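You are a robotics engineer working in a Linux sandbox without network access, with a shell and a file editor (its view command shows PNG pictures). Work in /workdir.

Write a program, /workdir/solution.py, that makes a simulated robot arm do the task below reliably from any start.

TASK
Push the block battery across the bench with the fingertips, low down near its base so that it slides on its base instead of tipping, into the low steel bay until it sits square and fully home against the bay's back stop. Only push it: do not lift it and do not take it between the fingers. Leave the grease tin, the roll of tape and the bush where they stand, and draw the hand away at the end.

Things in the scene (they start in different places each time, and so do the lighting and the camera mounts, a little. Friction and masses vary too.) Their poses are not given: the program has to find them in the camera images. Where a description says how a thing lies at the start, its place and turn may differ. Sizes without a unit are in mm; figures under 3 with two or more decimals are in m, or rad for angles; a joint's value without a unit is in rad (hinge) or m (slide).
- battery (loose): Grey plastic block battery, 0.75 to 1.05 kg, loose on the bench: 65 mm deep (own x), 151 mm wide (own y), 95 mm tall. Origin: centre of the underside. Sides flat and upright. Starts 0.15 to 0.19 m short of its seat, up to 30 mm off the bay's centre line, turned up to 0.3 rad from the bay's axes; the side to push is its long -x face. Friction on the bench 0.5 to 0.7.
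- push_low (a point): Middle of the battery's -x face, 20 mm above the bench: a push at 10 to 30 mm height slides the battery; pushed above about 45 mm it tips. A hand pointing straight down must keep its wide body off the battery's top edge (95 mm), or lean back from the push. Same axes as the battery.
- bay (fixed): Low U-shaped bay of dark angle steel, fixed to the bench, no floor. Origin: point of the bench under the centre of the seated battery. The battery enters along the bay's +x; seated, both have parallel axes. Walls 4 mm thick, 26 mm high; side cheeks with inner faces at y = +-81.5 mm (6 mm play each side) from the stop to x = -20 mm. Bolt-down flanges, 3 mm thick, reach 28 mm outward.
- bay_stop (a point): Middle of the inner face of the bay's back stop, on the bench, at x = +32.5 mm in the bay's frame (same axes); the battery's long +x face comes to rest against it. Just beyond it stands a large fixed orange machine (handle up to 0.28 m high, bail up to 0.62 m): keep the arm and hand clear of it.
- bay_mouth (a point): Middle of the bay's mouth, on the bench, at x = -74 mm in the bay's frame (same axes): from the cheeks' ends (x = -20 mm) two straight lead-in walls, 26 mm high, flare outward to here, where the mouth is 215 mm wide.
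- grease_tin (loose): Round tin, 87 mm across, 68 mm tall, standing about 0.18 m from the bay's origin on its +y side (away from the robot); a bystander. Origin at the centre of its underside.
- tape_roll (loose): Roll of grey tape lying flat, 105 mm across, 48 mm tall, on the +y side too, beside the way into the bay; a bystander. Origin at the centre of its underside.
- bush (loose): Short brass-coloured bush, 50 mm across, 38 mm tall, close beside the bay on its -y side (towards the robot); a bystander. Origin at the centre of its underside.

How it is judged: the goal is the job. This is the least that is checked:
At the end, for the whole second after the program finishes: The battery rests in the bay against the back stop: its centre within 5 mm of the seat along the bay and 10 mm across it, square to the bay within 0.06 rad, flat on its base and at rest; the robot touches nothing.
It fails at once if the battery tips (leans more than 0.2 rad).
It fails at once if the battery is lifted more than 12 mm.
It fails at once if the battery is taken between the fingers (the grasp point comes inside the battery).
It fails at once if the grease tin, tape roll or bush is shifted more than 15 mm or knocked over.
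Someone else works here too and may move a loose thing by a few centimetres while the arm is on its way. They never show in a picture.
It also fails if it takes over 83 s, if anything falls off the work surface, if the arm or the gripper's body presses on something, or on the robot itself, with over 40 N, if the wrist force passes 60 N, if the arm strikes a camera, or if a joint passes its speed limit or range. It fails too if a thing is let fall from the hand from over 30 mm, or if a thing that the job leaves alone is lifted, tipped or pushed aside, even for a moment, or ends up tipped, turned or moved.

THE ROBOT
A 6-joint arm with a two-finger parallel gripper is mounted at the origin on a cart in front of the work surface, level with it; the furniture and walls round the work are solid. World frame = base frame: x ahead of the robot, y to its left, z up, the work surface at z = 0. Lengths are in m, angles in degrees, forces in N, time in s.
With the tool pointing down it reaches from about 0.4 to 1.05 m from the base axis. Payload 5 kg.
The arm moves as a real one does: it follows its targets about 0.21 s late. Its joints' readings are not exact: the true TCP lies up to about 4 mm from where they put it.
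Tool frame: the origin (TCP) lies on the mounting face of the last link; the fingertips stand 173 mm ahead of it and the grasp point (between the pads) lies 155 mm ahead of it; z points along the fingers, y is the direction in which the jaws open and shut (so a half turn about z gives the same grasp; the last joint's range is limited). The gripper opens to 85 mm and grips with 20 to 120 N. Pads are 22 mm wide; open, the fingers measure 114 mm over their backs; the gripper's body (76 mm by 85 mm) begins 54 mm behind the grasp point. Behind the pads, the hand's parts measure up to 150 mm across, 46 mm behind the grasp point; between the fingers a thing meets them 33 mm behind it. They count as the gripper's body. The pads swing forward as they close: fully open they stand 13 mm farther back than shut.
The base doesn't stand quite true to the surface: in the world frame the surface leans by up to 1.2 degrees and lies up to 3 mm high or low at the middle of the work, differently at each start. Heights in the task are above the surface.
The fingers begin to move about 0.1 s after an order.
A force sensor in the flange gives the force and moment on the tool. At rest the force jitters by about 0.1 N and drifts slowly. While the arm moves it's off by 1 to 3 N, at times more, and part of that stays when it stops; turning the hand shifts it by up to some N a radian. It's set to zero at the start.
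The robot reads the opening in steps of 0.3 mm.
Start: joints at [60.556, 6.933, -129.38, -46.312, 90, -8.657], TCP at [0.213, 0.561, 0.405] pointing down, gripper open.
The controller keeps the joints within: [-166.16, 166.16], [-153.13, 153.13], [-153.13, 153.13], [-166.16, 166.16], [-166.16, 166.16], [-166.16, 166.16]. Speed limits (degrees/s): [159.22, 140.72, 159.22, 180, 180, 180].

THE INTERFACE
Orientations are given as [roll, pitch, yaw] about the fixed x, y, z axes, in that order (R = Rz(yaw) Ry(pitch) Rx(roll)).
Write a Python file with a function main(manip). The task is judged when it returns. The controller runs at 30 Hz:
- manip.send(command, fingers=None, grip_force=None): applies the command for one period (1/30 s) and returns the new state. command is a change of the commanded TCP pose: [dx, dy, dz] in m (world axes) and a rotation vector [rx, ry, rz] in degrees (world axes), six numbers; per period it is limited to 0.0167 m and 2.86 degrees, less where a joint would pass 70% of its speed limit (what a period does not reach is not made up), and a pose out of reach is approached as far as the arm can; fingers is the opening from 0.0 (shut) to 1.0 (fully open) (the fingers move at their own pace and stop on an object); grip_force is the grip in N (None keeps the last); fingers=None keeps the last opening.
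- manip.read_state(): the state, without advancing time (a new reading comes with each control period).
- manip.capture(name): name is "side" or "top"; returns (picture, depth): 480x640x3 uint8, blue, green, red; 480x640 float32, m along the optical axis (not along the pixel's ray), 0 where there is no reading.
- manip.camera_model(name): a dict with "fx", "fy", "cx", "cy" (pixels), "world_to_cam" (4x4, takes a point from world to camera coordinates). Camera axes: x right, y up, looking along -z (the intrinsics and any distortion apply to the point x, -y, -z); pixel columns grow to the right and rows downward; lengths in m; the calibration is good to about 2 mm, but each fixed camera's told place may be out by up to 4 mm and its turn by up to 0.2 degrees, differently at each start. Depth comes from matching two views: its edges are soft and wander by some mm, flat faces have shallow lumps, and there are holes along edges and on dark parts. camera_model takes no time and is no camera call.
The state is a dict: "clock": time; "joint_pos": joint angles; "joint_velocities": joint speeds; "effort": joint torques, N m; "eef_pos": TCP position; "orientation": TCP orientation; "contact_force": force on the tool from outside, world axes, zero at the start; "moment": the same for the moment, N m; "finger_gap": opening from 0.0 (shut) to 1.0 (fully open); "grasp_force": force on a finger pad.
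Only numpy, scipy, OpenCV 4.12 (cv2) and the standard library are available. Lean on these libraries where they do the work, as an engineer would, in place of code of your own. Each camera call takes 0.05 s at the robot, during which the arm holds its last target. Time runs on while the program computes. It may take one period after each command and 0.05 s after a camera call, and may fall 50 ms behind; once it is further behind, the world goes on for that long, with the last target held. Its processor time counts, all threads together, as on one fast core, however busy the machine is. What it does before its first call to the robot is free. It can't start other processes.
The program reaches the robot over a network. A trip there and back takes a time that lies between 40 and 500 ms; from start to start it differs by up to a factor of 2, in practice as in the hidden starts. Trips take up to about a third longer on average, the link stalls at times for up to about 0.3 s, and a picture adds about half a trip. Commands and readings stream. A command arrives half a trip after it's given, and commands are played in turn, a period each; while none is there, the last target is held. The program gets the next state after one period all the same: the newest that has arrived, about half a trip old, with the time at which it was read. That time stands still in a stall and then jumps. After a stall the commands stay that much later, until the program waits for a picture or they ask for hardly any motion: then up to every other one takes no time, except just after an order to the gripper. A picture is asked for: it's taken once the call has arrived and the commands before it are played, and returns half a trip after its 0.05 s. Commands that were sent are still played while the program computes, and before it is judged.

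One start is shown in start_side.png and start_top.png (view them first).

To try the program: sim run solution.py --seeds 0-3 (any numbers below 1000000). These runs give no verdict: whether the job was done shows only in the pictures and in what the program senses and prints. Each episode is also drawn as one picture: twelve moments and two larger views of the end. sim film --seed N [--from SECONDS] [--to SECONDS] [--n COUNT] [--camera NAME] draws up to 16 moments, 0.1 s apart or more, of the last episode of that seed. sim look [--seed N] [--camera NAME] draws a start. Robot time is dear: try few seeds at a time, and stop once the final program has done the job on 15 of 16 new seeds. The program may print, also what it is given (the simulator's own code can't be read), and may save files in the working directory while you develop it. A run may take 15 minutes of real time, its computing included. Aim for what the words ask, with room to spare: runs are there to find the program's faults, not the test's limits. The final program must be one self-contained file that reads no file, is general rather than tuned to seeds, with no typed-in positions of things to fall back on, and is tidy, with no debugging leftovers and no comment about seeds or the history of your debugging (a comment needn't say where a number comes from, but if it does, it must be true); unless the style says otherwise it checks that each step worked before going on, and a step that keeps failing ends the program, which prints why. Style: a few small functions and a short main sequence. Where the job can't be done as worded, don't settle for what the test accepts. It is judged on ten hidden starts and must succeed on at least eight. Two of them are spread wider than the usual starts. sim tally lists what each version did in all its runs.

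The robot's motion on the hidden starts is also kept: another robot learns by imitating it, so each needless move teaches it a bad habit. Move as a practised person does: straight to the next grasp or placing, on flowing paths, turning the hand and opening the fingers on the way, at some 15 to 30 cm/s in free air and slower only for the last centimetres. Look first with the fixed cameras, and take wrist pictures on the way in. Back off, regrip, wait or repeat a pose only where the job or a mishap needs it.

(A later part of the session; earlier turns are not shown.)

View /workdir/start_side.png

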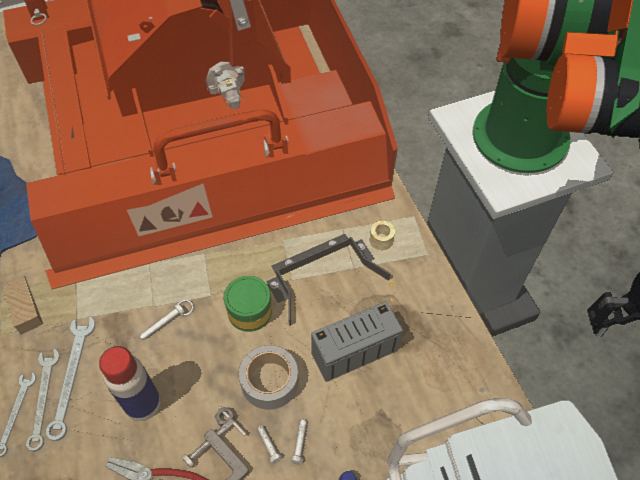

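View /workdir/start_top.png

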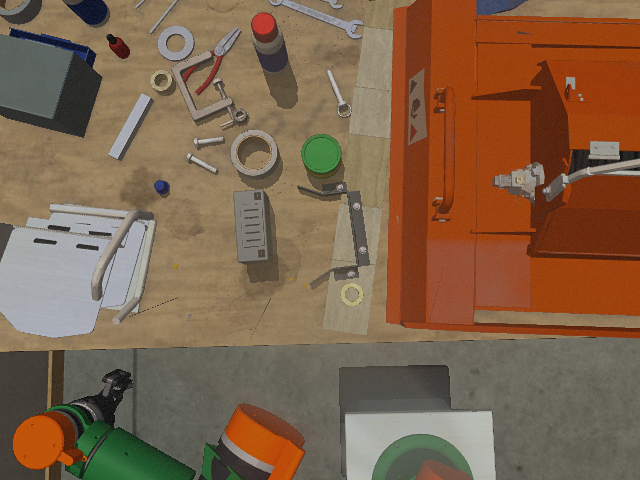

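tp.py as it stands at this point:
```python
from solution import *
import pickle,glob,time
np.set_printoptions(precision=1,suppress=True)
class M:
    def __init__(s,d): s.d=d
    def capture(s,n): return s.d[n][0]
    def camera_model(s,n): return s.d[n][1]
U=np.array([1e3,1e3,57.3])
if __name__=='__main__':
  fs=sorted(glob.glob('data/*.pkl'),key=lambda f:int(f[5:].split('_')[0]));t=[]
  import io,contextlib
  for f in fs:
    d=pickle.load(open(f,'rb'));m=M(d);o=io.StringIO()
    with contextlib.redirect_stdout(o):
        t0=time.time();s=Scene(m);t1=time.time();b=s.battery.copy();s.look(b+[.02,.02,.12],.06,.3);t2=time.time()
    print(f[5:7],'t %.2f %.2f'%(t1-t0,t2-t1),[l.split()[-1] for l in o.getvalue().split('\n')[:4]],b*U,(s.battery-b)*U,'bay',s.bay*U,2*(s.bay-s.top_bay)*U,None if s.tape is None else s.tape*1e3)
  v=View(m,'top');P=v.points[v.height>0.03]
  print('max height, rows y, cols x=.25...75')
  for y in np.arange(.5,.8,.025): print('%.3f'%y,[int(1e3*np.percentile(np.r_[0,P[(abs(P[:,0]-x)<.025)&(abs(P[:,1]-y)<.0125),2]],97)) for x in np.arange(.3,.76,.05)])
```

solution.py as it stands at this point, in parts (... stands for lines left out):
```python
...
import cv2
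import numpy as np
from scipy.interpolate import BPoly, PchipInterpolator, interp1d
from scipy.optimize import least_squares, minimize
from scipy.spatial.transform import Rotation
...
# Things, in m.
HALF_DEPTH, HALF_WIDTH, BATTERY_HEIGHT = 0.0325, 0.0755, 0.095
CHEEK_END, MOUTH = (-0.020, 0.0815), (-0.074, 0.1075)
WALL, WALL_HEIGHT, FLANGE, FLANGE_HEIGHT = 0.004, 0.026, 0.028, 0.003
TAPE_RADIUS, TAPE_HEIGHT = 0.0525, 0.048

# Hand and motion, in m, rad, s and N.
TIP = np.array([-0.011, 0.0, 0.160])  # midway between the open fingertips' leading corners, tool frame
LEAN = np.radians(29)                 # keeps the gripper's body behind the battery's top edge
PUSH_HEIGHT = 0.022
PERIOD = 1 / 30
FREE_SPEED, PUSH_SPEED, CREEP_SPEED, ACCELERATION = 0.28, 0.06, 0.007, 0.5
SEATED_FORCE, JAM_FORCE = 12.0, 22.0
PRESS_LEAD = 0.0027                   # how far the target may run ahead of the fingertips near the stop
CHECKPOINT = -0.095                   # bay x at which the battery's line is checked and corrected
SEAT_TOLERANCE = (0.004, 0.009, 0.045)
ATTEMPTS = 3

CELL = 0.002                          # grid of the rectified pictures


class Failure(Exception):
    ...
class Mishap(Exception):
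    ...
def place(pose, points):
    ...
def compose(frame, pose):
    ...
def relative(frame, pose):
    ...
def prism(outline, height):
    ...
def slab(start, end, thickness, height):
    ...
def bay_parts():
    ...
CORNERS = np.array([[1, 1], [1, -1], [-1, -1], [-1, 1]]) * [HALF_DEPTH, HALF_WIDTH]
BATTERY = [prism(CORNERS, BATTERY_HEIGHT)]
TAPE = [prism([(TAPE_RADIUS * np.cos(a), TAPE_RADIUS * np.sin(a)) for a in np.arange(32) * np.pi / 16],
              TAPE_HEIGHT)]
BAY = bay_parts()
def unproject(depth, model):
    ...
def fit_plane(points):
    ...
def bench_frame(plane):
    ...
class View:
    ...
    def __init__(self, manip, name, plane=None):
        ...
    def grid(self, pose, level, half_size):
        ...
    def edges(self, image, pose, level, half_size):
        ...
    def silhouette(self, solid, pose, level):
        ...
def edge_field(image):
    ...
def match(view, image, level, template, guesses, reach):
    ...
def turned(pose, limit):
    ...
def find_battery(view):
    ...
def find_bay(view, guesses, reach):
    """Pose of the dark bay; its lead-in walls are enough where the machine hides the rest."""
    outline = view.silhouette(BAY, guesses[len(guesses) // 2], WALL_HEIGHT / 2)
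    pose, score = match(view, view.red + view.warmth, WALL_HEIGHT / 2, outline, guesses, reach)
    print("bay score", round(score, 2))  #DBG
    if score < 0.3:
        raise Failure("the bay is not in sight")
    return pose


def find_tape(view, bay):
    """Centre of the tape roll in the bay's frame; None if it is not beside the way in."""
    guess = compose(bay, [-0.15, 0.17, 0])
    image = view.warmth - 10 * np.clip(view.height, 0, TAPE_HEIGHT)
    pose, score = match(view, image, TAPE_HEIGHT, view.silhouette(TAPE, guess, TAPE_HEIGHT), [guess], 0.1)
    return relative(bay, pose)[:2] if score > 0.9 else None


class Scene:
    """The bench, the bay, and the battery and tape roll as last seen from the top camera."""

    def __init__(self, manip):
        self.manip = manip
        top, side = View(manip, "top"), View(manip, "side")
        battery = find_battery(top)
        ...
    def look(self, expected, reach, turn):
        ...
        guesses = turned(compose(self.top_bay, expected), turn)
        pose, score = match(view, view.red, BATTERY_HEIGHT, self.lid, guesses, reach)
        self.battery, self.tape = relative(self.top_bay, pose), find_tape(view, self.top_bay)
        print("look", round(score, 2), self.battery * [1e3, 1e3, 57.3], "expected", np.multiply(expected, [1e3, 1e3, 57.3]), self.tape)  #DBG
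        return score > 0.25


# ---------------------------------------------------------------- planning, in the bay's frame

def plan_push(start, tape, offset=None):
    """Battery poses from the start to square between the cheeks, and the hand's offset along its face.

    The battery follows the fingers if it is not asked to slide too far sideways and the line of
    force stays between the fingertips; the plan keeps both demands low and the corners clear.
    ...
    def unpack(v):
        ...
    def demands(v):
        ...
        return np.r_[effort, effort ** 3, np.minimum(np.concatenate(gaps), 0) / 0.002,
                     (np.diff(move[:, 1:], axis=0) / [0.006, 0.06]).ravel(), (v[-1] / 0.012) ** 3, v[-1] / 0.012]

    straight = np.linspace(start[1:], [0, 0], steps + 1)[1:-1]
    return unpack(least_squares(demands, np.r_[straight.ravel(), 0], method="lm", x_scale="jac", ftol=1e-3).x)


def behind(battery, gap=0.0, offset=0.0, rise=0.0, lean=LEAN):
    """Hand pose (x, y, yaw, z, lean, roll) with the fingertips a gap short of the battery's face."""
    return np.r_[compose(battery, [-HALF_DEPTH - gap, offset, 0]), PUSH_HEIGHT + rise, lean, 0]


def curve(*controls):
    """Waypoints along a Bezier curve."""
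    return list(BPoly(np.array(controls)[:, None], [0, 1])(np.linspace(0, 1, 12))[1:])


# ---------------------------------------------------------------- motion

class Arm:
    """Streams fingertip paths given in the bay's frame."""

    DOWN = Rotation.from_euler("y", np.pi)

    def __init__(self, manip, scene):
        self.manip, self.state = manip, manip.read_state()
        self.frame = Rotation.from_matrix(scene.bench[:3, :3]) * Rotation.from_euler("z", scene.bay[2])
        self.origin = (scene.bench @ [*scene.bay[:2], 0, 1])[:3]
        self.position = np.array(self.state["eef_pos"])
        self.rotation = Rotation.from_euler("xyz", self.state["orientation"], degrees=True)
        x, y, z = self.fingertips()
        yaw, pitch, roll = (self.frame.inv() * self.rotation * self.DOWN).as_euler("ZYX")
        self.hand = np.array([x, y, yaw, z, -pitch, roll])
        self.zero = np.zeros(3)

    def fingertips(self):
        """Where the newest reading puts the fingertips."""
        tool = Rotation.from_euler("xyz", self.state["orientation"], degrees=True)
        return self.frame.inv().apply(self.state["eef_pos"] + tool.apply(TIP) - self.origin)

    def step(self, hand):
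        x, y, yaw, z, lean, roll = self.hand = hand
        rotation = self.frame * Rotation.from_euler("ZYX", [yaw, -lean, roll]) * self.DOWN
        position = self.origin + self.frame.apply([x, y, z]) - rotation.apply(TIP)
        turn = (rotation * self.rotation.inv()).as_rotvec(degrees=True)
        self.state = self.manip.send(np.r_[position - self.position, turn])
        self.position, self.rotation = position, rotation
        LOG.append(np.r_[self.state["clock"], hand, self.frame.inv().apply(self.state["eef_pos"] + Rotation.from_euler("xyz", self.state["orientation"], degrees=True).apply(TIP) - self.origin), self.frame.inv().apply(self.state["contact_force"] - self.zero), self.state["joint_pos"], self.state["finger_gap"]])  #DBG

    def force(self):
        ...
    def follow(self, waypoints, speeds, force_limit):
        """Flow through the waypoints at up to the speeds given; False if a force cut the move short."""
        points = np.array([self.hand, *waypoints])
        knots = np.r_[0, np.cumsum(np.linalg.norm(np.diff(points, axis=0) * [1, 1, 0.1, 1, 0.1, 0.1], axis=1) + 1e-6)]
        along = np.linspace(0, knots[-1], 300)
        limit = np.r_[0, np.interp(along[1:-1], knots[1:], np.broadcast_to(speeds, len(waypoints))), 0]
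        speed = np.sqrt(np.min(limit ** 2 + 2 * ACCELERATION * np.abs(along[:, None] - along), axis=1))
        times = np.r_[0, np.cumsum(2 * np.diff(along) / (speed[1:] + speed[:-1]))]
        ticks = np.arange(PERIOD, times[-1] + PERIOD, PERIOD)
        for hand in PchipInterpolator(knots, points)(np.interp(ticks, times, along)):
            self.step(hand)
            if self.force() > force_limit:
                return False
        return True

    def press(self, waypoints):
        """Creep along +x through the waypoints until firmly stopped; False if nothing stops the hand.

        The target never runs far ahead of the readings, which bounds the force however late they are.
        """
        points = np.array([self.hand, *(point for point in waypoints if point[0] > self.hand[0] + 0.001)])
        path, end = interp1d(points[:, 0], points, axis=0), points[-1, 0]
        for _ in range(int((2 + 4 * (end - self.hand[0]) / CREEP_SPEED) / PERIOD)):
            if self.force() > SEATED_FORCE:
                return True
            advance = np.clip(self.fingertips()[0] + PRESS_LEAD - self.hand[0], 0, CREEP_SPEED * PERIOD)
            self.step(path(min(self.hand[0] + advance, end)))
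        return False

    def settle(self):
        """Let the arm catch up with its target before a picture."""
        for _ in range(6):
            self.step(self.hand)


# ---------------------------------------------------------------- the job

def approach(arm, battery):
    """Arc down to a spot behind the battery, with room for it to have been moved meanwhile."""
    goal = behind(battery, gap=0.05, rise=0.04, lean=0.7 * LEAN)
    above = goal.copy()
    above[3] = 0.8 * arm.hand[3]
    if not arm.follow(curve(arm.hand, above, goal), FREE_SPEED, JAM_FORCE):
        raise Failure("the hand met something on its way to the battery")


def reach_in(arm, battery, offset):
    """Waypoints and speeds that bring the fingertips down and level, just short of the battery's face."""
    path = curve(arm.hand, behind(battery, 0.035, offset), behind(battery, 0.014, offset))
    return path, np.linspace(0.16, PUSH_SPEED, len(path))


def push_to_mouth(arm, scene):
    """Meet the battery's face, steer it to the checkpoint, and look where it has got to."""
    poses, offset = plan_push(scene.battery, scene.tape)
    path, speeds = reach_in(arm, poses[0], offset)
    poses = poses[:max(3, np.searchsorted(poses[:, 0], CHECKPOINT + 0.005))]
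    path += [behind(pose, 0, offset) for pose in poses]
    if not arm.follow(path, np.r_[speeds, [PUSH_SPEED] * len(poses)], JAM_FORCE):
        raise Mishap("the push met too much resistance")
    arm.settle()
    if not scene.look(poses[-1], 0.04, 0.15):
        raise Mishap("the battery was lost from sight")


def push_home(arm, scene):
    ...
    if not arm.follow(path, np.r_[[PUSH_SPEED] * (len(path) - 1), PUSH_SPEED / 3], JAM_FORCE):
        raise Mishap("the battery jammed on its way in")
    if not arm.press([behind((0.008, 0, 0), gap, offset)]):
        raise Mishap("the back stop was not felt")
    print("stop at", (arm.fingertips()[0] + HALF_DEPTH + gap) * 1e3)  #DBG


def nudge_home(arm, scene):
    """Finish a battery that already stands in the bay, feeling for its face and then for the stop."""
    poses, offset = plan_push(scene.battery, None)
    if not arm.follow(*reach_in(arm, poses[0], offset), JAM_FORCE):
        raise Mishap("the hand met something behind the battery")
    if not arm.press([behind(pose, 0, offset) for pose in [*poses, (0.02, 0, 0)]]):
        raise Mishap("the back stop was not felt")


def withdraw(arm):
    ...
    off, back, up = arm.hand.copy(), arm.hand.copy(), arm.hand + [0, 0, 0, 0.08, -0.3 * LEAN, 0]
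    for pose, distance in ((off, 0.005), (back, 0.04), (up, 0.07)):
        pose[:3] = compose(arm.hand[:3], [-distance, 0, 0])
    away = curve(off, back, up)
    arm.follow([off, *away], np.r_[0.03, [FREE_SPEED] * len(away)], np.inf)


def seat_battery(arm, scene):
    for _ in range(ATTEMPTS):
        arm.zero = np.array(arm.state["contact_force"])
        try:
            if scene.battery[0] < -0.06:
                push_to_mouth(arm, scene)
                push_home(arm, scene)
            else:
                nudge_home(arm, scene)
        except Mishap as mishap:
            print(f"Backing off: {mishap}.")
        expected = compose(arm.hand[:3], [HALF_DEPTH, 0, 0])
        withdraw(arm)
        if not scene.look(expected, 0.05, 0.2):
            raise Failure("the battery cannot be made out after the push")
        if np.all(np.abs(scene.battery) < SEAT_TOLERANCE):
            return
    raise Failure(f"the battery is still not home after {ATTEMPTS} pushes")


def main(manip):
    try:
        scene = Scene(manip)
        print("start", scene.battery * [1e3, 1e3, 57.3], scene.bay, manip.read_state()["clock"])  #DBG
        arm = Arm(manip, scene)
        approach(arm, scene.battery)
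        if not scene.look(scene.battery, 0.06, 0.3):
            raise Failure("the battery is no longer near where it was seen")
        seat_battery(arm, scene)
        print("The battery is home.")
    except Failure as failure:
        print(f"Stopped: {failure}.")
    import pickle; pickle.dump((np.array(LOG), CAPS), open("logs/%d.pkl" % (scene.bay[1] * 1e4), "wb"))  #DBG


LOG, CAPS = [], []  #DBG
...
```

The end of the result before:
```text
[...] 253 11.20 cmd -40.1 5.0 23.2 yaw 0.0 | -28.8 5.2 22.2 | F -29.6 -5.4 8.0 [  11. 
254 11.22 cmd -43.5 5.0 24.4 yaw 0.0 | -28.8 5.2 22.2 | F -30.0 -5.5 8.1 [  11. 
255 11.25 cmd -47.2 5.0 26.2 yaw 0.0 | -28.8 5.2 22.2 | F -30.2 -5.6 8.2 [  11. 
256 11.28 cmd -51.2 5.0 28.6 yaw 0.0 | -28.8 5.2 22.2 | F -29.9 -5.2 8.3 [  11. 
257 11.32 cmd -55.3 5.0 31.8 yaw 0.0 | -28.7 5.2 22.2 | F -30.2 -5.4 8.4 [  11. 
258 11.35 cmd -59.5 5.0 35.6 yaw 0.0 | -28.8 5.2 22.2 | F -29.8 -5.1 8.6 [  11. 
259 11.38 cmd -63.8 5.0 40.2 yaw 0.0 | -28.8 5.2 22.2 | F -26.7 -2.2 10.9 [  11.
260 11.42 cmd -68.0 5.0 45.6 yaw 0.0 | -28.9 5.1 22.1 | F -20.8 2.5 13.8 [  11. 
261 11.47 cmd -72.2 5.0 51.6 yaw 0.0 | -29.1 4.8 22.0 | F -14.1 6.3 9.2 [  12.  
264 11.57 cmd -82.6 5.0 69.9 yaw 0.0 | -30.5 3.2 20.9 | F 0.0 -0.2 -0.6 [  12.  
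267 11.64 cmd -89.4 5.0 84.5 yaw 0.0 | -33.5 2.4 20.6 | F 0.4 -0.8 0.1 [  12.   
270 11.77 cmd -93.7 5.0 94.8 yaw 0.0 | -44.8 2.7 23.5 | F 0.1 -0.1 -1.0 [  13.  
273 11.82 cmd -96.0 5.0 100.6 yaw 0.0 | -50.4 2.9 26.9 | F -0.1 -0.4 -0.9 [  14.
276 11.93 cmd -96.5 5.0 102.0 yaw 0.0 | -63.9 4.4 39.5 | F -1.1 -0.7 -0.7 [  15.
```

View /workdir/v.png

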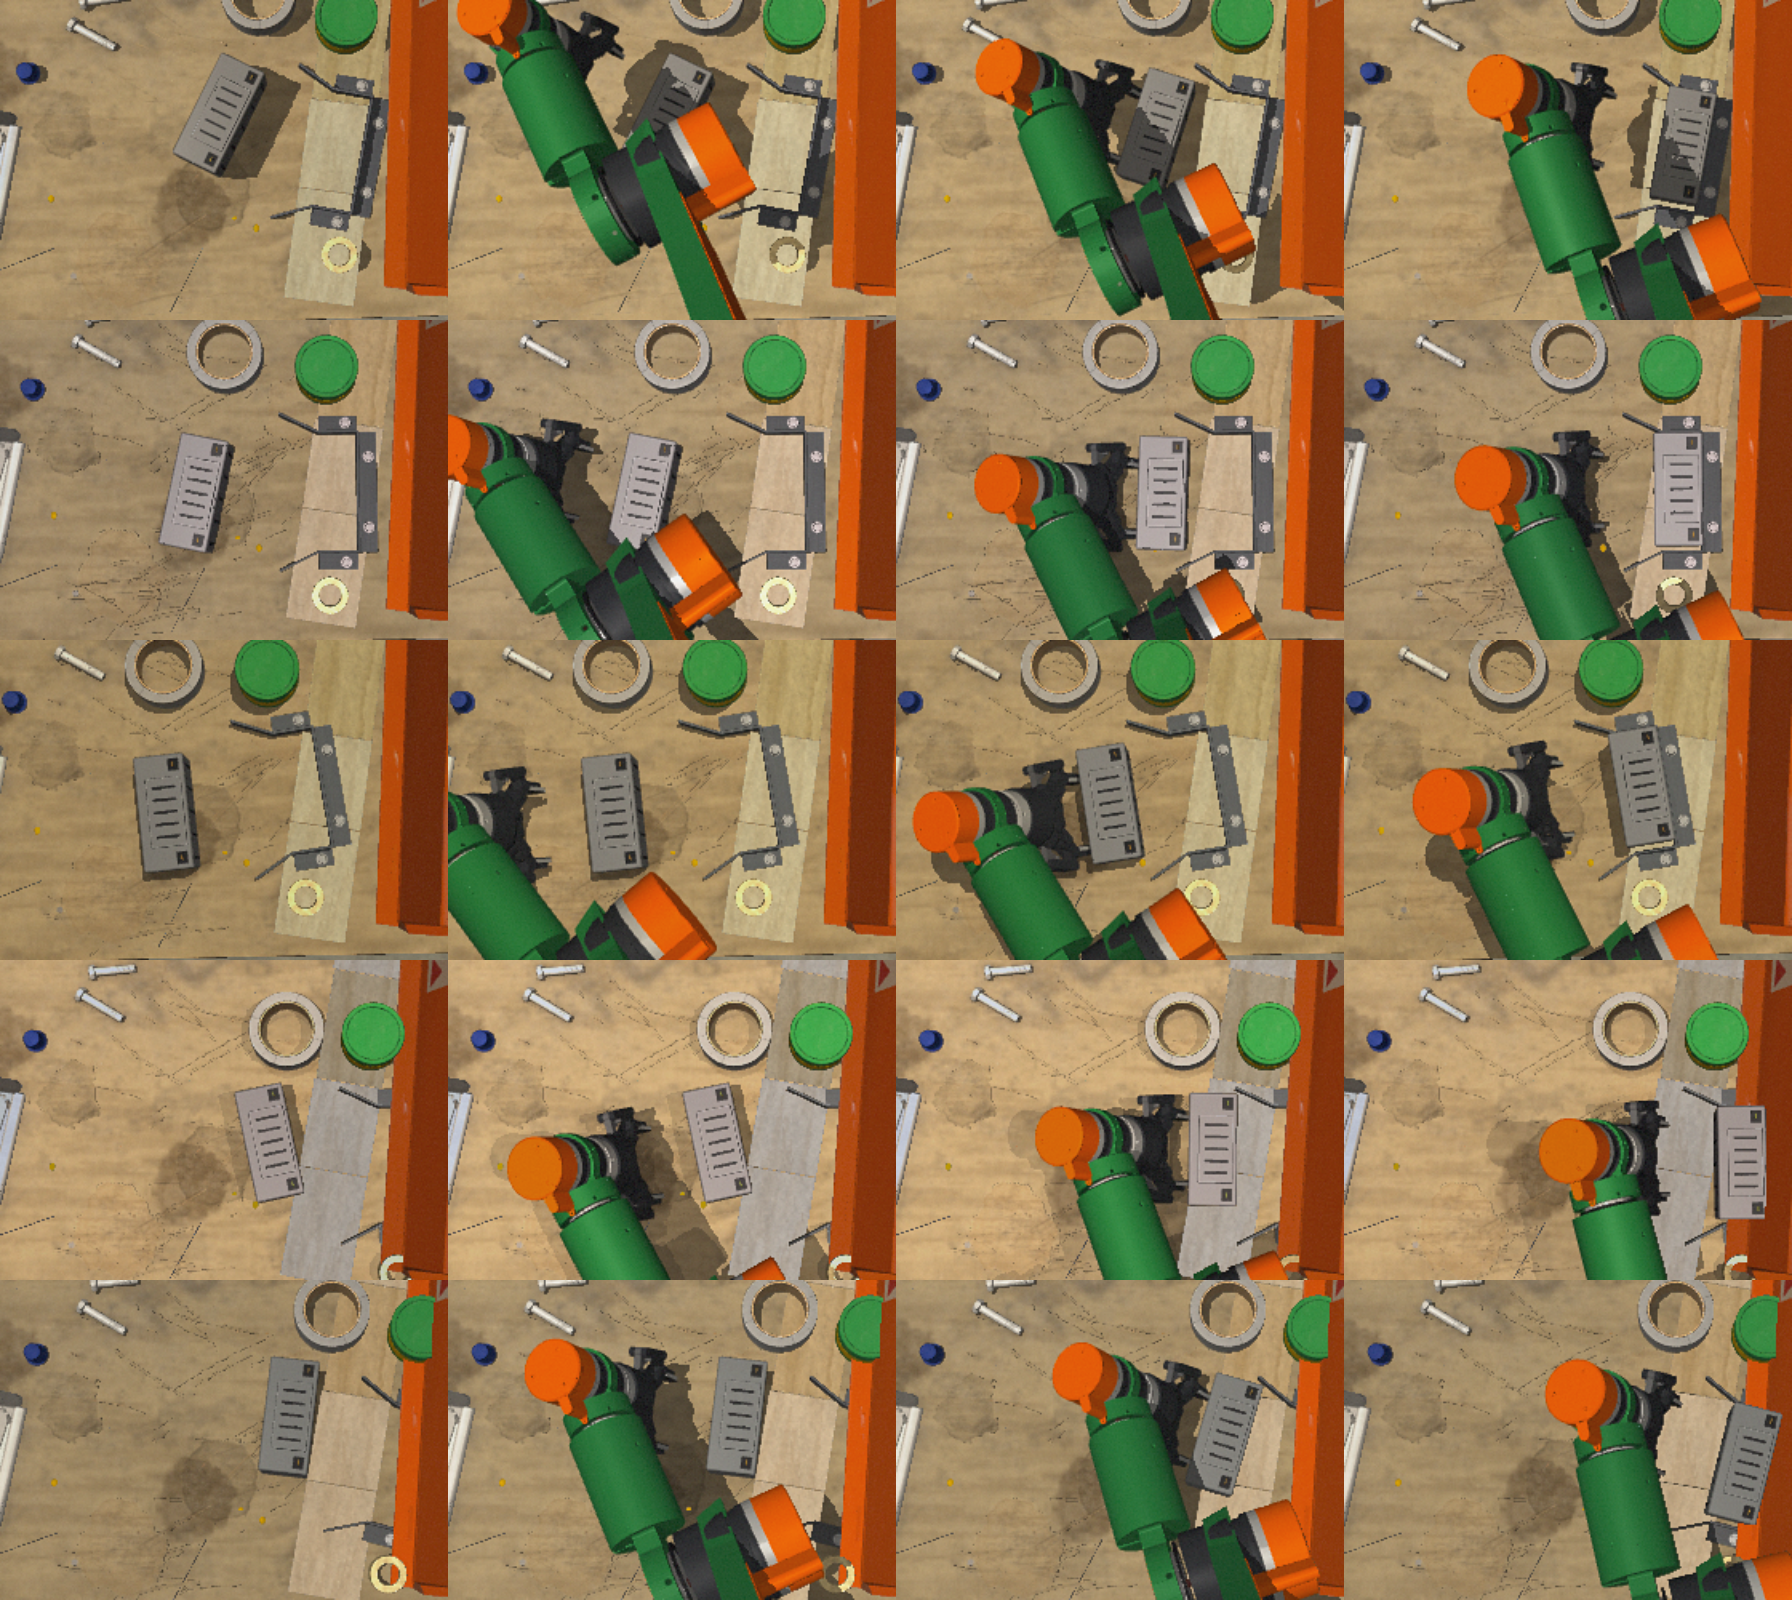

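```bash
cd /workdir; python3 - <<'E'
s=open('solution.py').read()
a=s.index("class Scene:");b=s.index("# ---------------------------------------------------------------- planning")
s=s[:a]+'''class Tracker:
    """Follows the battery in one camera by the markings on its lid, as first seen from there."""

    def __init__(self, view, bay, battery):
        self.name, self.plane, self.bay = view.name, view.plane, bay
        self.lid = view.edges(view.red, compose(bay, battery), BATTERY_HEIGHT, CORNERS[0] - 0.004)

    def locate(self, view, expected, reach, turn):
        guesses = turned(compose(self.bay, expected), turn)
        pose, score = match(view, view.red, BATTERY_HEIGHT, self.lid, guesses, reach)
        print("  ", self.name, round(score, 2), relative(self.bay, pose) * [1e3, 1e3, 57.3])  #DBG
        return relative(self.bay, pose), score


class Scene:
    """The bench and the bay, and the battery and tape roll as last seen, in the bay's frame."""

    def __init__(self, manip):
        self.manip = manip
        top, side = View(manip, "top"), View(manip, "side")
        battery = find_battery(top)
        top_bay = find_bay(top, [compose(pose, [0.17, 0, 0]) for pose in turned(battery, 0.55)], 0.07)
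        side_bay = find_bay(side, [top_bay], 0.02)
        self.battery, self.tape = relative(top_bay, battery), find_tape(top, top_bay, None)
        self.top, self.side = Tracker(top, top_bay, self.battery), Tracker(side, side_bay, self.battery)
        # The cameras' errors are independent, so their mean is the better guide for the arm.
        self.bay, self.bench = (top_bay + side_bay) / 2, bench_frame((top.plane + side.plane) / 2)

    def look(self, expected, reach, turn):
        """Find the battery again near the pose expected, from the side too if the arm hides it from above."""
        view = View(self.manip, "top", self.top.plane)
        self.tape = find_tape(view, self.top.bay, self.tape)
        found = [self.top.locate(view, expected, reach, turn)]
        if found[0][1] < 0.45:
            found.append(self.side.locate(View(self.manip, "side", self.side.plane), expected, reach, turn))
        self.battery, score = max(found, key=lambda item: item[1])
        print("look, expected", np.multiply(expected, [1e3, 1e3, 57.3]), self.tape)  #DBG
        return score > 0.25


'''+s[b:]
s=s.replace("self.name, self.plane, self.bay = view.name, view.plane, bay","self.plane, self.bay = view.plane, bay").replace('print("  ", self.name, ','print("  ", ')
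s=s.replace('''def find_tape(view, bay):
    """Centre of the tape roll in the bay's frame; None if it is not beside the way in."""''','''def find_tape(view, bay, last_seen):
    """Centre of the tape roll, beside the way in, in the bay's frame."""''').replace("if score > 0.9 else None","if score > 0.9 else last_seen")
s=s.replace('self.state["finger_gap"]])','self.state["finger_gap"], self.frame.inv().apply(self.state["moment"]), self.frame.inv().apply(self.position - self.origin)])')
s=s.replace('''print("bay score", round(score, 2))''','''print("bay score", round(score, 2), end=" ")''')
open('solution.py','w').write(s)
open('both.py','w').write(s.replace("found[0][1] < 0.45","True"))
E
rm logs/*; sim run both.py --seeds 12-13;  sim run both.py --seeds 9-10
cat > mom.py <<'E'
import pickle,glob,numpy as np
from solution import unproject
for f in sorted(glob.glob('logs/*')):
    L,C=pickle.load(open(f,'rb'))
    i=np.argmin(L[:,10]);j=i-45
    F=L[i-2:i+1,10:13].mean(0)-L[j-8:j,10:13].mean(0);M=L[i-2:i+1,20:23].mean(0)-L[j-8:j,20:23].mean(0)
    rx=L[i,1]-L[i,23]
    rz=(M[1]+rx*F[2])/F[0]
    print(f,F.round(1),'contact height',round((L[i,25]+rz)*1e3,1), 'y',round(-(M[2]-rx*F[1])/F[0]*1e3,1))
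E
python3 mom.py
```

```text
seed 12: ran (15.97 s, 1.21 s of it while the program computed)
  peaks (forces smoothed over 0.04 s; joint_speed as a share of its limit): {'wrist_N': 28.22, 'joint_speed': 0.22}
  printed:
    bay score 1.31 bay score 1.61 start [-174.118  -16.136  -13.19 ] [ 0.477  0.111 -1.746] 1.2333
       0.74 [-174.111  -16.193  -13.131]
       0.6 [-173.826  -16.164  -13.013]
    look, expected [-174.118  -16.136  -13.19 ] [-0.156  0.189]
       0.82 [-106.524  -11.182   -2.32 ]
       0.87 [-105.047  -10.102   -2.215]
    look, expected [-104.556   -9.68    -2.151] [-0.156  0.188]
    gap, offset, yaw [-0.482 -5.79   0.064]
    stop at 2.724748974016464
       0.84 [ 1.574 -0.607  0.206]
       0.71 [ 2.556 -0.384 -0.027]
    look, expected [ 5.763 -5.79   0.   ] [-0.156  0.189]
    The battery is home.
seed 13: ran (15.42 s, 1.32 s of it while the program computed)
  peaks (forces smoothed over 0.04 s; joint_speed as a share of its limit): {'wrist_N': 25.46, 'joint_speed': 0.22}
  printed:
    bay score 0.78 bay score 0.92 start [-184.512   26.732  -17.071] [ 0.505  0.071 -1.712] 1.2333
       0.76 [-184.68    26.813  -17.213]
       0.54 [-184.348   26.782  -16.911]
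    look, expected [-184.512   26.732  -17.071] [-0.156  0.19 ]
       0.78 [-94.586   5.327  -7.115]
       0.78 [-91.784   5.503  -6.719]
    look, expected [-91.13    5.685  -6.64 ] [-0.157  0.19 ]
    gap, offset, yaw [-0.633 -3.357  0.079]
    stop at 2.7034275141191237
       0.79 [ 1.429 -0.902  0.156]
       0.62 [2.072 0.039 0.269]
    look, expected [ 5.967 -3.357  0.   ] [-0.157  0.19 ]
    The battery is home.
seed 12 drawn, picture: /workdir/pics/film_19_12.png
seed 13 drawn, picture: /workdir/pics/film_19_13.png
2 run
seed 9: ran (14.67 s, 0.77 s of it while the program computed)
  peaks (forces smoothed over 0.04 s; joint_speed as a share of its limit): {'wrist_N': 27.53, 'joint_speed': 0.27}
  printed:
    bay score 1.62 bay score 1.7 start [-162.269   25.158   14.244] [ 0.523  0.176 -1.488] 1.2
       0.99 [-162.23    25.187   14.177]
       1.0 [-162.288   25.072   14.232]
    look, expected [-162.269   25.158   14.244] [-0.161  0.198]
       0.77 [-104.126   16.839    0.002]
       0.94 [-104.234   16.914    0.088]
    look, expected [-98.644  15.85   -0.333] [-0.161  0.198]
    gap, offset, yaw [-5.645  6.704 -0.421]
    stop at -1.3132629165865974
       0.78 [-0.829  0.161 -0.065]
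       0.96 [-2.03   0.142 -0.023]
    look, expected [6.987 6.704 0.   ] [-0.16   0.198]
    The battery is home.
seed 10: ran (15.03 s, 0.47 s of it while the program computed)
  peaks (forces smoothed over 0.04 s; joint_speed as a share of its limit): {'wrist_N': 28.93, 'joint_speed': 0.22}
  printed:
    bay score 1.05 bay score 1.24 start [-167.378  -21.963   11.714] [ 0.515  0.094 -1.756] 0.9083
       0.97 [-167.411  -21.98    11.746]
       0.99 [-167.342  -22.025   11.874]
    look, expected [-167.378  -21.963   11.714] [-0.144  0.195]
       0.82 [-110.429   -9.717    7.524]
       0.91 [-108.695   -9.56     7.095]
    look, expected [-101.171   -7.983    6.901] [-0.144  0.195]
    gap, offset, yaw [-7.669  3.032 -0.194]
    stop at 1.3040068369375644
       0.83 [ 1.499 -0.221  0.047]
       0.46 [ 0.138 -0.808  0.333]
    look, expected [11.597  3.032  0.   ] [-0.145  0.195]
    The battery is home.
seed 9 drawn, picture: /workdir/pics/film_21_9.png
seed 10 drawn, picture: /workdir/pics/film_21_10.png
2 run
logs/1109.pkl [-26.2  -0.4  -4.6] contact height 16.3 y -8.3
logs/1756.pkl [-24.3   1.8  -4. ] contact height 4.8 y -34.0
logs/711.pkl [-23.7  -1.    1.6] contact height 5.9 y -2.4
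logs/943.pkl [-25.9   1.1  -1.8] contact height 11.2 y -16.8
```

```bash
cd /workdir; python3 - <<'E'
s=open('solution.py').read()
s=s[:s.index("def main(")]+'''
LOG,CAPS=[],[]
def main(manip):
    scene=Scene(manip);arm=Arm(manip,scene);approach(arm,scene.battery)
    arm.follow([behind(scene.battery,0.03)],0.15,99)
    for _ in range(20): arm.step(arm.hand)
    arm.zero=np.array(arm.state["contact_force"]);m0=np.array(arm.state["moment"]);z=None
    for _ in range(250):
        h=arm.hand.copy();h[3]-=np.clip(h[3]-arm.fingertips()[2]+0.0025,0,0.0003);arm.step(h)
        if arm.force()>4 and z is None: z=arm.fingertips()[2]
        if arm.force()>10: break
    for _ in range(8): arm.step(arm.hand)
    F=arm.frame.inv().apply(arm.state["contact_force"]-arm.zero);M=arm.frame.inv().apply(arm.state["moment"]-m0)
    print("touch z",z,"F",F,"M",M,"tcp",arm.frame.inv().apply(arm.position-arm.origin),"hand",arm.hand, "planes",[p@[*scene.bay[:2]+[0,.22],1] for p in (scene.top.plane,scene.side.plane)])
'''
open('touch.py','w').write(s)
E
sim run touch.py --seeds 9-13 | grep -v picture
```

```text
seed 9: stopped at 7.13 s: the force at the wrist passed 60 N (7.13 s, 0.44 s of it while the program computed)
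  peaks (forces smoothed over 0.04 s; joint_speed as a share of its limit): {'wrist_N': 60.02, 'joint_speed': 0.27}
  printed:
    bay score 1.62 bay score 1.7 touch z 0.015308631250517636 F [ 13.68734411 -30.90568704  48.35947098] M [-3.9394086  -6.01976013 -2.86667646] tcp [-0.30735795 -0.0116702   0.14731389] hand [-0.22284762  0.00978122  0.24858193  0.01270764  0.50614548  0.        ] planes [np.float64(-0.005562437058979952), np.float64(-0.00635650300719884)]
seed 10: stopped at 8.86 s: the force at the wrist passed 60 N (8.86 s, 0.23 s of it while the program computed)
  peaks (forces smoothed over 0.04 s; joint_speed as a share of its limit): {'wrist_N': 61.25, 'joint_speed': 0.22}
  printed:
    bay score 1.05 bay score 1.24 touch z 0.0071274449795760315 F [ 5.05022577 -8.98918276 18.39876213] M [-0.95238613 -2.29420987 -0.81566394] tcp [-0.31395146 -0.05235167  0.13927728] hand [-0.22857672 -0.03465107  0.20443196  0.00467103  0.50614548  0.        ] planes [np.float64(0.005922293711745603), np.float64(0.00836660251866092)]
seed 11: ran (9.48 s, 0.16 s of it while the program computed)
  peaks (forces smoothed over 0.04 s; joint_speed as a share of its limit): {'wrist_N': 53.96, 'joint_speed': 0.22}
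  printed:
    bay score 1.71 bay score 1.74 touch z 0.009659149206560356 F [ 10.65633469 -15.07738134  30.95512604] M [-2.6929418  -4.22703054 -1.06280605] tcp [-0.32975984  0.05866264  0.14205054] hand [-0.244707    0.03947483 -0.22188427  0.00744429  0.50614548  0.        ] planes [np.float64(-0.0020073264898835034), np.float64(-0.002988791314346298)]
seed 12: stopped at 7.68 s: the force at the wrist passed 60 N (7.68 s, 0.46 s of it while the program computed)
  peaks (forces smoothed over 0.04 s; joint_speed as a share of its limit): {'wrist_N': 60.52, 'joint_speed': 0.22}
  printed:
    bay score 1.31 bay score 1.61 touch z 0.012586087467541624 F [ 5.43818744 -7.80781487 18.16268972] M [-1.54353346 -2.20719811 -0.55811909] tcp [-0.3198594   0.01801955  0.14500086] hand [-2.34969061e-01 -1.87489223e-03 -2.30200267e-01  1.03946083e-02
      5.06145483e-01  1.50463277e-36] planes [np.float64(-0.00021910496595980208), np.float64(-0.005241897667597955)]
seed 13: ran (9.87 s, 0.23 s of it while the program computed)
  peaks (forces smoothed over 0.04 s; joint_speed as a share of its limit): {'wrist_N': 45.94, 'joint_speed': 0.21}
  printed:
    bay score 0.78 bay score 0.92 touch z 0.008071002533909527 F [  5.01932908 -11.50468004  21.74731514] M [-2.24034617 -2.54718373 -0.76275075] tcp [-0.32760846  0.07067033  0.14037061] hand [-0.24425889  0.04507723 -0.29791878  0.00576436  0.50614548  0.        ] planes [np.float64(0.008017228219461006), np.float64(0.001429210319218159)]
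5 run
```

```bash
cd /workdir; python3 - <<'E'
s=open('solution.py').read()
s=s.replace("""        # The cameras' errors are independent, so their mean is the better guide for the arm.
        self.bay, self.bench = (top_bay + side_bay) / 2, bench_frame((top.plane + side.plane) / 2)
""","""        # The arm goes by the mean of both cameras. Their error in height is about as large as the
        # bench's own offset from z = 0, so only half of the offset they show is believed.
        self.bay, plane = (top_bay + side_bay) / 2, (top.plane + side.plane) / 2
        plane[2] -= 0.5 * plane @ [*(self.bay + battery)[:2] / 2, 1]
        self.bench = bench_frame(plane)
""")
open('solution.py','w').write(s)
E
cat > clr.py <<'E'
from tp import *
import io,contextlib,solution
d=pickle.load(open(glob.glob('data/3_*')[0],'rb'))
class F(M):
    def read_state(s): return s.d['state']
    def send(s,c): return s.d['state']
m=F(d)
with contextlib.redirect_stdout(io.StringIO()): sc=Scene(m)
v=View(m,'top');_,P=unproject(d['top'][0][1],d['top'][1]);ok=cv2.erode(np.uint8(v.height>.03),np.ones((3,3)))>0
P=P[ok];P=P[(P[:,0]>.33)&(P[:,1]>.5)&(P[:,0]<.7)&(P[:,2]<.35)][::2]
for bx in (.47,.52,.56):
 for by,dist in ((.15,.19),(.176,.17),(.176,.19),(.2,.2)):
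  out=[]
  for yaw in (-.3,0,.3):
    sc.bay=np.array([bx,by,-np.pi/2]);a=Arm(m,sc);T=[];st=a.step
    def step(h): st(h);T.append((a.position,a.rotation))
    a.step=step;b=np.array([-dist,0,yaw]);approach(a,b);n=len(T);p,s=reach_in(a,b,0);a.follow(p+[behind(b)],.1,99)
    D=[]
    for pos,R in T[::2]:
        q=R.inv().apply(P-pos);r=np.hypot(q[:,0],q[:,1])-.043;z=np.maximum(-.137-q[:,2],q[:,2]-.11)
        D.append(np.where((r<0)&(z<0),np.maximum(r,z),np.hypot(np.maximum(r,0),np.maximum(z,0))).min())
    out.append((int(min(D[:n//2])*1e3),int(min(D[n//2:])*1e3)))
  print(bx,by,dist,out)
E
python3 clr.py
```

```text
0.47 0.15 0.19 [(35, 10), (25, -2), (47, 27)]
0.47 0.176 0.17 [(30, 5), (19, -7), (41, 21)]
0.47 0.176 0.19 [(11, -12), (0, -22), (24, 6)]
0.47 0.2 0.2 [(-20, -42), (-30, -42), (-2, -18)]
0.52 0.15 0.19 [(43, 23), (28, 1), (32, 5)]
0.52 0.176 0.17 [(37, 18), (23, -3), (26, 0)]
0.52 0.176 0.19 [(18, 0), (4, -20), (7, -14)]
0.52 0.2 0.2 [(-13, -26), (-27, -42), (-24, -38)]
0.56 0.15 0.19 [(44, 40), (35, 12), (36, 6)]
0.56 0.176 0.17 [(40, 35), (30, 7), (30, 1)]
0.56 0.176 0.19 [(28, 19), (11, -9), (11, -15)]
0.56 0.2 0.2 [(2, -4), (-19, -37), (-20, -42)]
```

```bash
cd /workdir; python3 - <<'E'
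s=open('solution.py').read()
def R(a,b,n=1):
    global s
    assert s.count(a)>=1,a
    s=s.replace(a,b)
a=s.index("TIP = np.array");b=s.index("PUSH_HEIGHT =")
s=s[:a]+'''# At these leans and openings the gripper's body stays just behind the battery's top edge.
LEANS, OPENINGS = np.radians([22, 29]), [0.6, 1.0]
'''+s[b:]
R("CHECKPOINT = -0.095 ","CHECKPOINT = -0.108 ")
R("CHECKPOINT + 0.005","CHECKPOINT")
R("""        self.top, self.side = Tracker""","""        tall = top.points[cv2.erode(np.uint8((top.height > 0.13) & ~top.orange), np.ones((3, 3))) > 0][::3]
        self.tall = place((0, 0, -top_bay[2]), tall - [*top_bay[:2], 0])
        self.top, self.side = Tracker""")
a=s.index("def behind(");b=s.index("def curve(")
s=s[:a]+'''def choose_lean(scene):
    """The full lean, or less where something tall behind the battery leaves the wrist no room for it."""
    x, y, z = place((0, 0, -scene.battery[2]), scene.tall - [*scene.battery[:2], 0]).T
    in_line = (x < -HALF_DEPTH) & (np.abs(y) < 0.06) & (z < 0.35)
    room = np.arctan2(-x - HALF_DEPTH - WRIST_GIRTH, np.minimum(z, WRIST_HEIGHT) - PUSH_HEIGHT)
    return np.clip(room[in_line].min(initial=np.inf), *LEANS)


def behind(battery, lean, gap=0.0, offset=0.0):
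    """Hand pose (x, y, yaw, z, lean, roll, opening) with the fingertips a gap short of the battery's face."""
    spot = compose(battery, [-HALF_DEPTH - gap, offset, 0])
    return np.r_[spot, PUSH_HEIGHT, lean, 0, np.interp(lean, LEANS, OPENINGS)]


def eased(hand, back, rise=0.0):
    """The hand drawn back and raised, standing up as it goes so that the wrist needs no more room."""
    x, y, yaw, z, lean, roll, opening = hand
    return np.r_[compose((x, y, yaw), [-back, 0, 0]), z + rise, lean - 4.5 * min(back, 0.05), roll, opening]


'''+s[b:]
R("PUSH_HEIGHT = 0.022\n","PUSH_HEIGHT = 0.022\nWRIST_GIRTH, WRIST_HEIGHT = 0.07, 0.26  # room for the leaning hand and wrist: behind their front, and upward\n")
R('''class Arm:''','''def tip(opening):
    """Point midway between the fingertips' leading corners, in the tool frame."""
    return np.array([-0.011, 0.0, 0.173 - 0.013 * opening ** 3])


class Arm:''')
R("-pitch, roll])","-pitch, roll, 1.0])")
R("tool.apply(TIP)",'tool.apply(tip(self.state["finger_gap"]))')
R("        x, y, yaw, z, lean, roll = self.hand = hand\n","        x, y, yaw, z, lean, roll, opening = hand\n")
R("rotation.apply(TIP)","rotation.apply(tip(opening))")
R("""        self.state = self.manip.send(np.r_[position - self.position, turn])
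        self.position, self.rotation = position, rotation
""","""        fingers = None if np.isclose(opening, self.hand[6]) else float(min(opening, 1.0))
        self.state = self.manip.send(np.r_[position - self.position, turn], fingers)
        self.hand, self.position, self.rotation = hand, position, rotation
""")
a=s.index("        LOG.append");b=s.index("\n",a)
s=s[:a]+'''        LOG.append(np.r_[self.state["clock"], hand[:6], self.fingertips(), self.frame.inv().apply(self.state["contact_force"] - self.zero), self.state["joint_pos"], self.state["finger_gap"]])  #DBG'''+s[b:]
R("""        knots = np.r_[0, np.cumsum(np.linalg.norm(np.diff(points, axis=0) * [1, 1, 0.1, 1, 0.1, 0.1], axis=1) + 1e-6)]
""","""        strides = np.linalg.norm(np.diff(points, axis=0) * [1, 1, 0.1, 1, 0.1, 0.1, 0.04], axis=1)
        knots = np.r_[0, np.cumsum(strides + 1e-6)]
""")
R("""                return True
            advance""","""                return True
            if self.fingertips()[0] > end - 0.001:
                break
            advance""")
a=s.index("def approach(");b=s.index("def seat_battery")
s=s[:a]+'''def approach(arm, scene):
    """Arc down to a spot behind the battery, and look again in case it was moved meanwhile."""
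    goal = eased(behind(scene.battery, choose_lean(scene)), 0.05, 0.04)
    above = goal.copy()
    above[3] = 0.8 * arm.hand[3]
    if not arm.follow(curve(arm.hand, above, goal), FREE_SPEED, JAM_FORCE):
        raise Failure("the hand met something on its way to the battery")
    if not scene.look(scene.battery, 0.06, 0.3):
        raise Failure("the battery is no longer near where it was seen")


def reach_in(arm, touch):
    """Waypoints and speeds that bring the fingertips down to just short of the touching pose."""
    path = curve(arm.hand, eased(touch, 0.035), eased(touch, 0.014))
    return path, np.linspace(0.16, PUSH_SPEED, len(path))


def push_to_mouth(arm, scene, lean):
    """Meet the battery's face, steer it to the checkpoint, and look where it has got to."""
    poses, offset = plan_push(scene.battery, scene.tape)
    poses = poses[:max(3, np.searchsorted(poses[:, 0], CHECKPOINT))]
    push = [behind(pose, lean, 0, offset) for pose in poses]
    path, speeds = reach_in(arm, push[0])
    if not arm.follow(path + push, np.r_[speeds, [PUSH_SPEED] * len(push)], JAM_FORCE):
        raise Mishap("the push met too much resistance")
    arm.settle()
    if not scene.look(poses[-1], 0.04, 0.15):
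        raise Mishap("the battery was lost from sight")


def push_home(arm, scene, lean):
    """With the fingertips on the battery, steer it in between the cheeks and press it to the stop."""
    x, offset, yaw = relative(scene.battery, arm.hand[:3])
    gap = -HALF_DEPTH - x  # not a real gap: the difference between the camera's and the arm's reckoning
    print("gap, offset, yaw", np.array([gap, offset, yaw]) * [1e3, 1e3, 57.3], "lean", lean * 57.3)  #DBG
    if abs(gap) > 0.016 or abs(offset) > 0.028 or abs(yaw) > 0.15:
        raise Mishap("the battery did not follow the fingertips")
    poses, _ = plan_push(scene.battery, scene.tape, offset)
    path = [behind(pose, lean, gap, offset) for pose in [*poses[1:], (-0.012, 0, 0), (-0.003, 0, 0)]]
    if not arm.follow(path, np.r_[[PUSH_SPEED] * (len(path) - 1), PUSH_SPEED / 3], JAM_FORCE):
        raise Mishap("the battery jammed on its way in")
    if not arm.press([behind((0.01, 0, 0), lean, gap, offset)]):
        raise Mishap("the back stop was not felt")
    print("stop at", (arm.fingertips()[0] + HALF_DEPTH + gap) * 1e3)  #DBG


def nudge_home(arm, scene, lean):
    """Finish a battery that already stands in the bay, feeling for its face and then for the stop."""
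    poses, offset = plan_push(scene.battery, None)
    push = [behind(pose, lean, 0, offset) for pose in [*poses, (0.025, 0, 0)]]
    if not arm.follow(*reach_in(arm, push[0]), JAM_FORCE):
        raise Mishap("the hand met something behind the battery")
    if not arm.press(push):
        raise Mishap("the back stop was not felt")


def withdraw(arm):
    """Ease the fingertips straight back off the face, then draw the hand up and away."""
    off = np.r_[compose(arm.hand[:3], [-0.005, 0, 0]), arm.hand[3:]]
    away = curve(off, eased(off, 0.035), eased(off, 0.065, 0.08))
    arm.follow([off, *away], np.r_[0.03, [FREE_SPEED] * len(away)], np.inf)


'''+s[b:]
R("def seat_battery(arm, scene):\n",'def seat_battery(arm, scene):\n    """Push, draw back and check; push again only if the battery is not home."""\n')
R("""        arm.zero = np.array(arm.state["contact_force"])
        try""","""        arm.zero, lean = np.array(arm.state["contact_force"]), choose_lean(scene)
        try""")
for f in ("push_to_mouth","push_home","nudge_home"): R(f"    {f}(arm, scene)\n",f"    {f}(arm, scene, lean)\n")
R("""        approach(arm, scene.battery)
        if not scene.look(scene.battery, 0.06, 0.3):
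            raise Failure("the battery is no longer near where it was seen")
""","        approach(arm, scene)\n")
open('solution.py','w').write(s)
c=open('clr.py').read()
c=c.replace("sc.bay=np.array([bx,by,-np.pi/2]);","sc.bay=np.array([bx,by,-np.pi/2]);sc.tall=place((0,0,np.pi/2),W-[bx,by,0]);sc.look=lambda *a:True;").replace("approach(a,b);n=len(T);p,s=reach_in(a,b,0);a.follow(p+[behind(b)],.1,99)","sc.battery=b;approach(a,sc);n=len(T);l=choose_lean(sc);p,s=reach_in(a,behind(b,l));a.follow(p+[behind(b,l)],.1,99)").replace("def send(s,c)","def send(s,c,f)").replace("for bx in","W=place(sc.top.bay,sc.tall)\nfor bx in").replace("out.append((","out.append((int(l*57.3),")
open('clr.py','w').write(c)
E
python3 clr.py
for s in $(seq 100 139); do sim look --seed $s --camera top; done > looks.txt; python3 -c "
import cv2,numpy as np
ims=[cv2.imread(l.split()[1])[90:350,110:410].copy() for l in open('looks.txt')]
for k,i in enumerate(ims): cv2.putText(i,str(100+k),(5,20),0,.7,(0,0,255),2)
cv2.imwrite('v.png',cv2.resize(np.vstack([np.hstack(ims[k:k+8]) for k in range(0,40,8)]),None,fx=.8,fy=.8,interpolation=cv2.INTER_AREA))"
```

View /workdir/v.png

```text
0.47 0.15 0.19 [(29, 50, 26), (29, 43, 18), (29, 60, 43)]
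0.47 0.176 0.17 [(28, 48, 25), (29, 37, 12), (29, 54, 38)]
0.47 0.176 0.19 [(23, 42, 26), (25, 31, 6), (25, 47, 29)]
0.47 0.2 0.2 [(22, 16, 3), (22, 12, -7), (22, 27, 13)]
0.52 0.15 0.19 [(29, 54, 38), (29, 44, 18), (29, 49, 26)]
0.52 0.176 0.17 [(29, 49, 33), (29, 38, 13), (29, 43, 20)]
0.52 0.176 0.19 [(25, 40, 30), (25, 31, 12), (24, 40, 16)]
0.52 0.2 0.2 [(22, 15, 11), (22, 9, -2), (22, 17, 0)]
0.56 0.15 0.19 [(29, 48, 53), (29, 49, 29), (29, 50, 25)]
0.56 0.176 0.17 [(29, 45, 48), (29, 43, 24), (29, 44, 20)]
0.56 0.176 0.19 [(29, 32, 32), (26, 32, 19), (27, 31, 9)]
0.56 0.2 0.2 [(22, 18, 18), (22, 10, 6), (22, 14, 3)]
```

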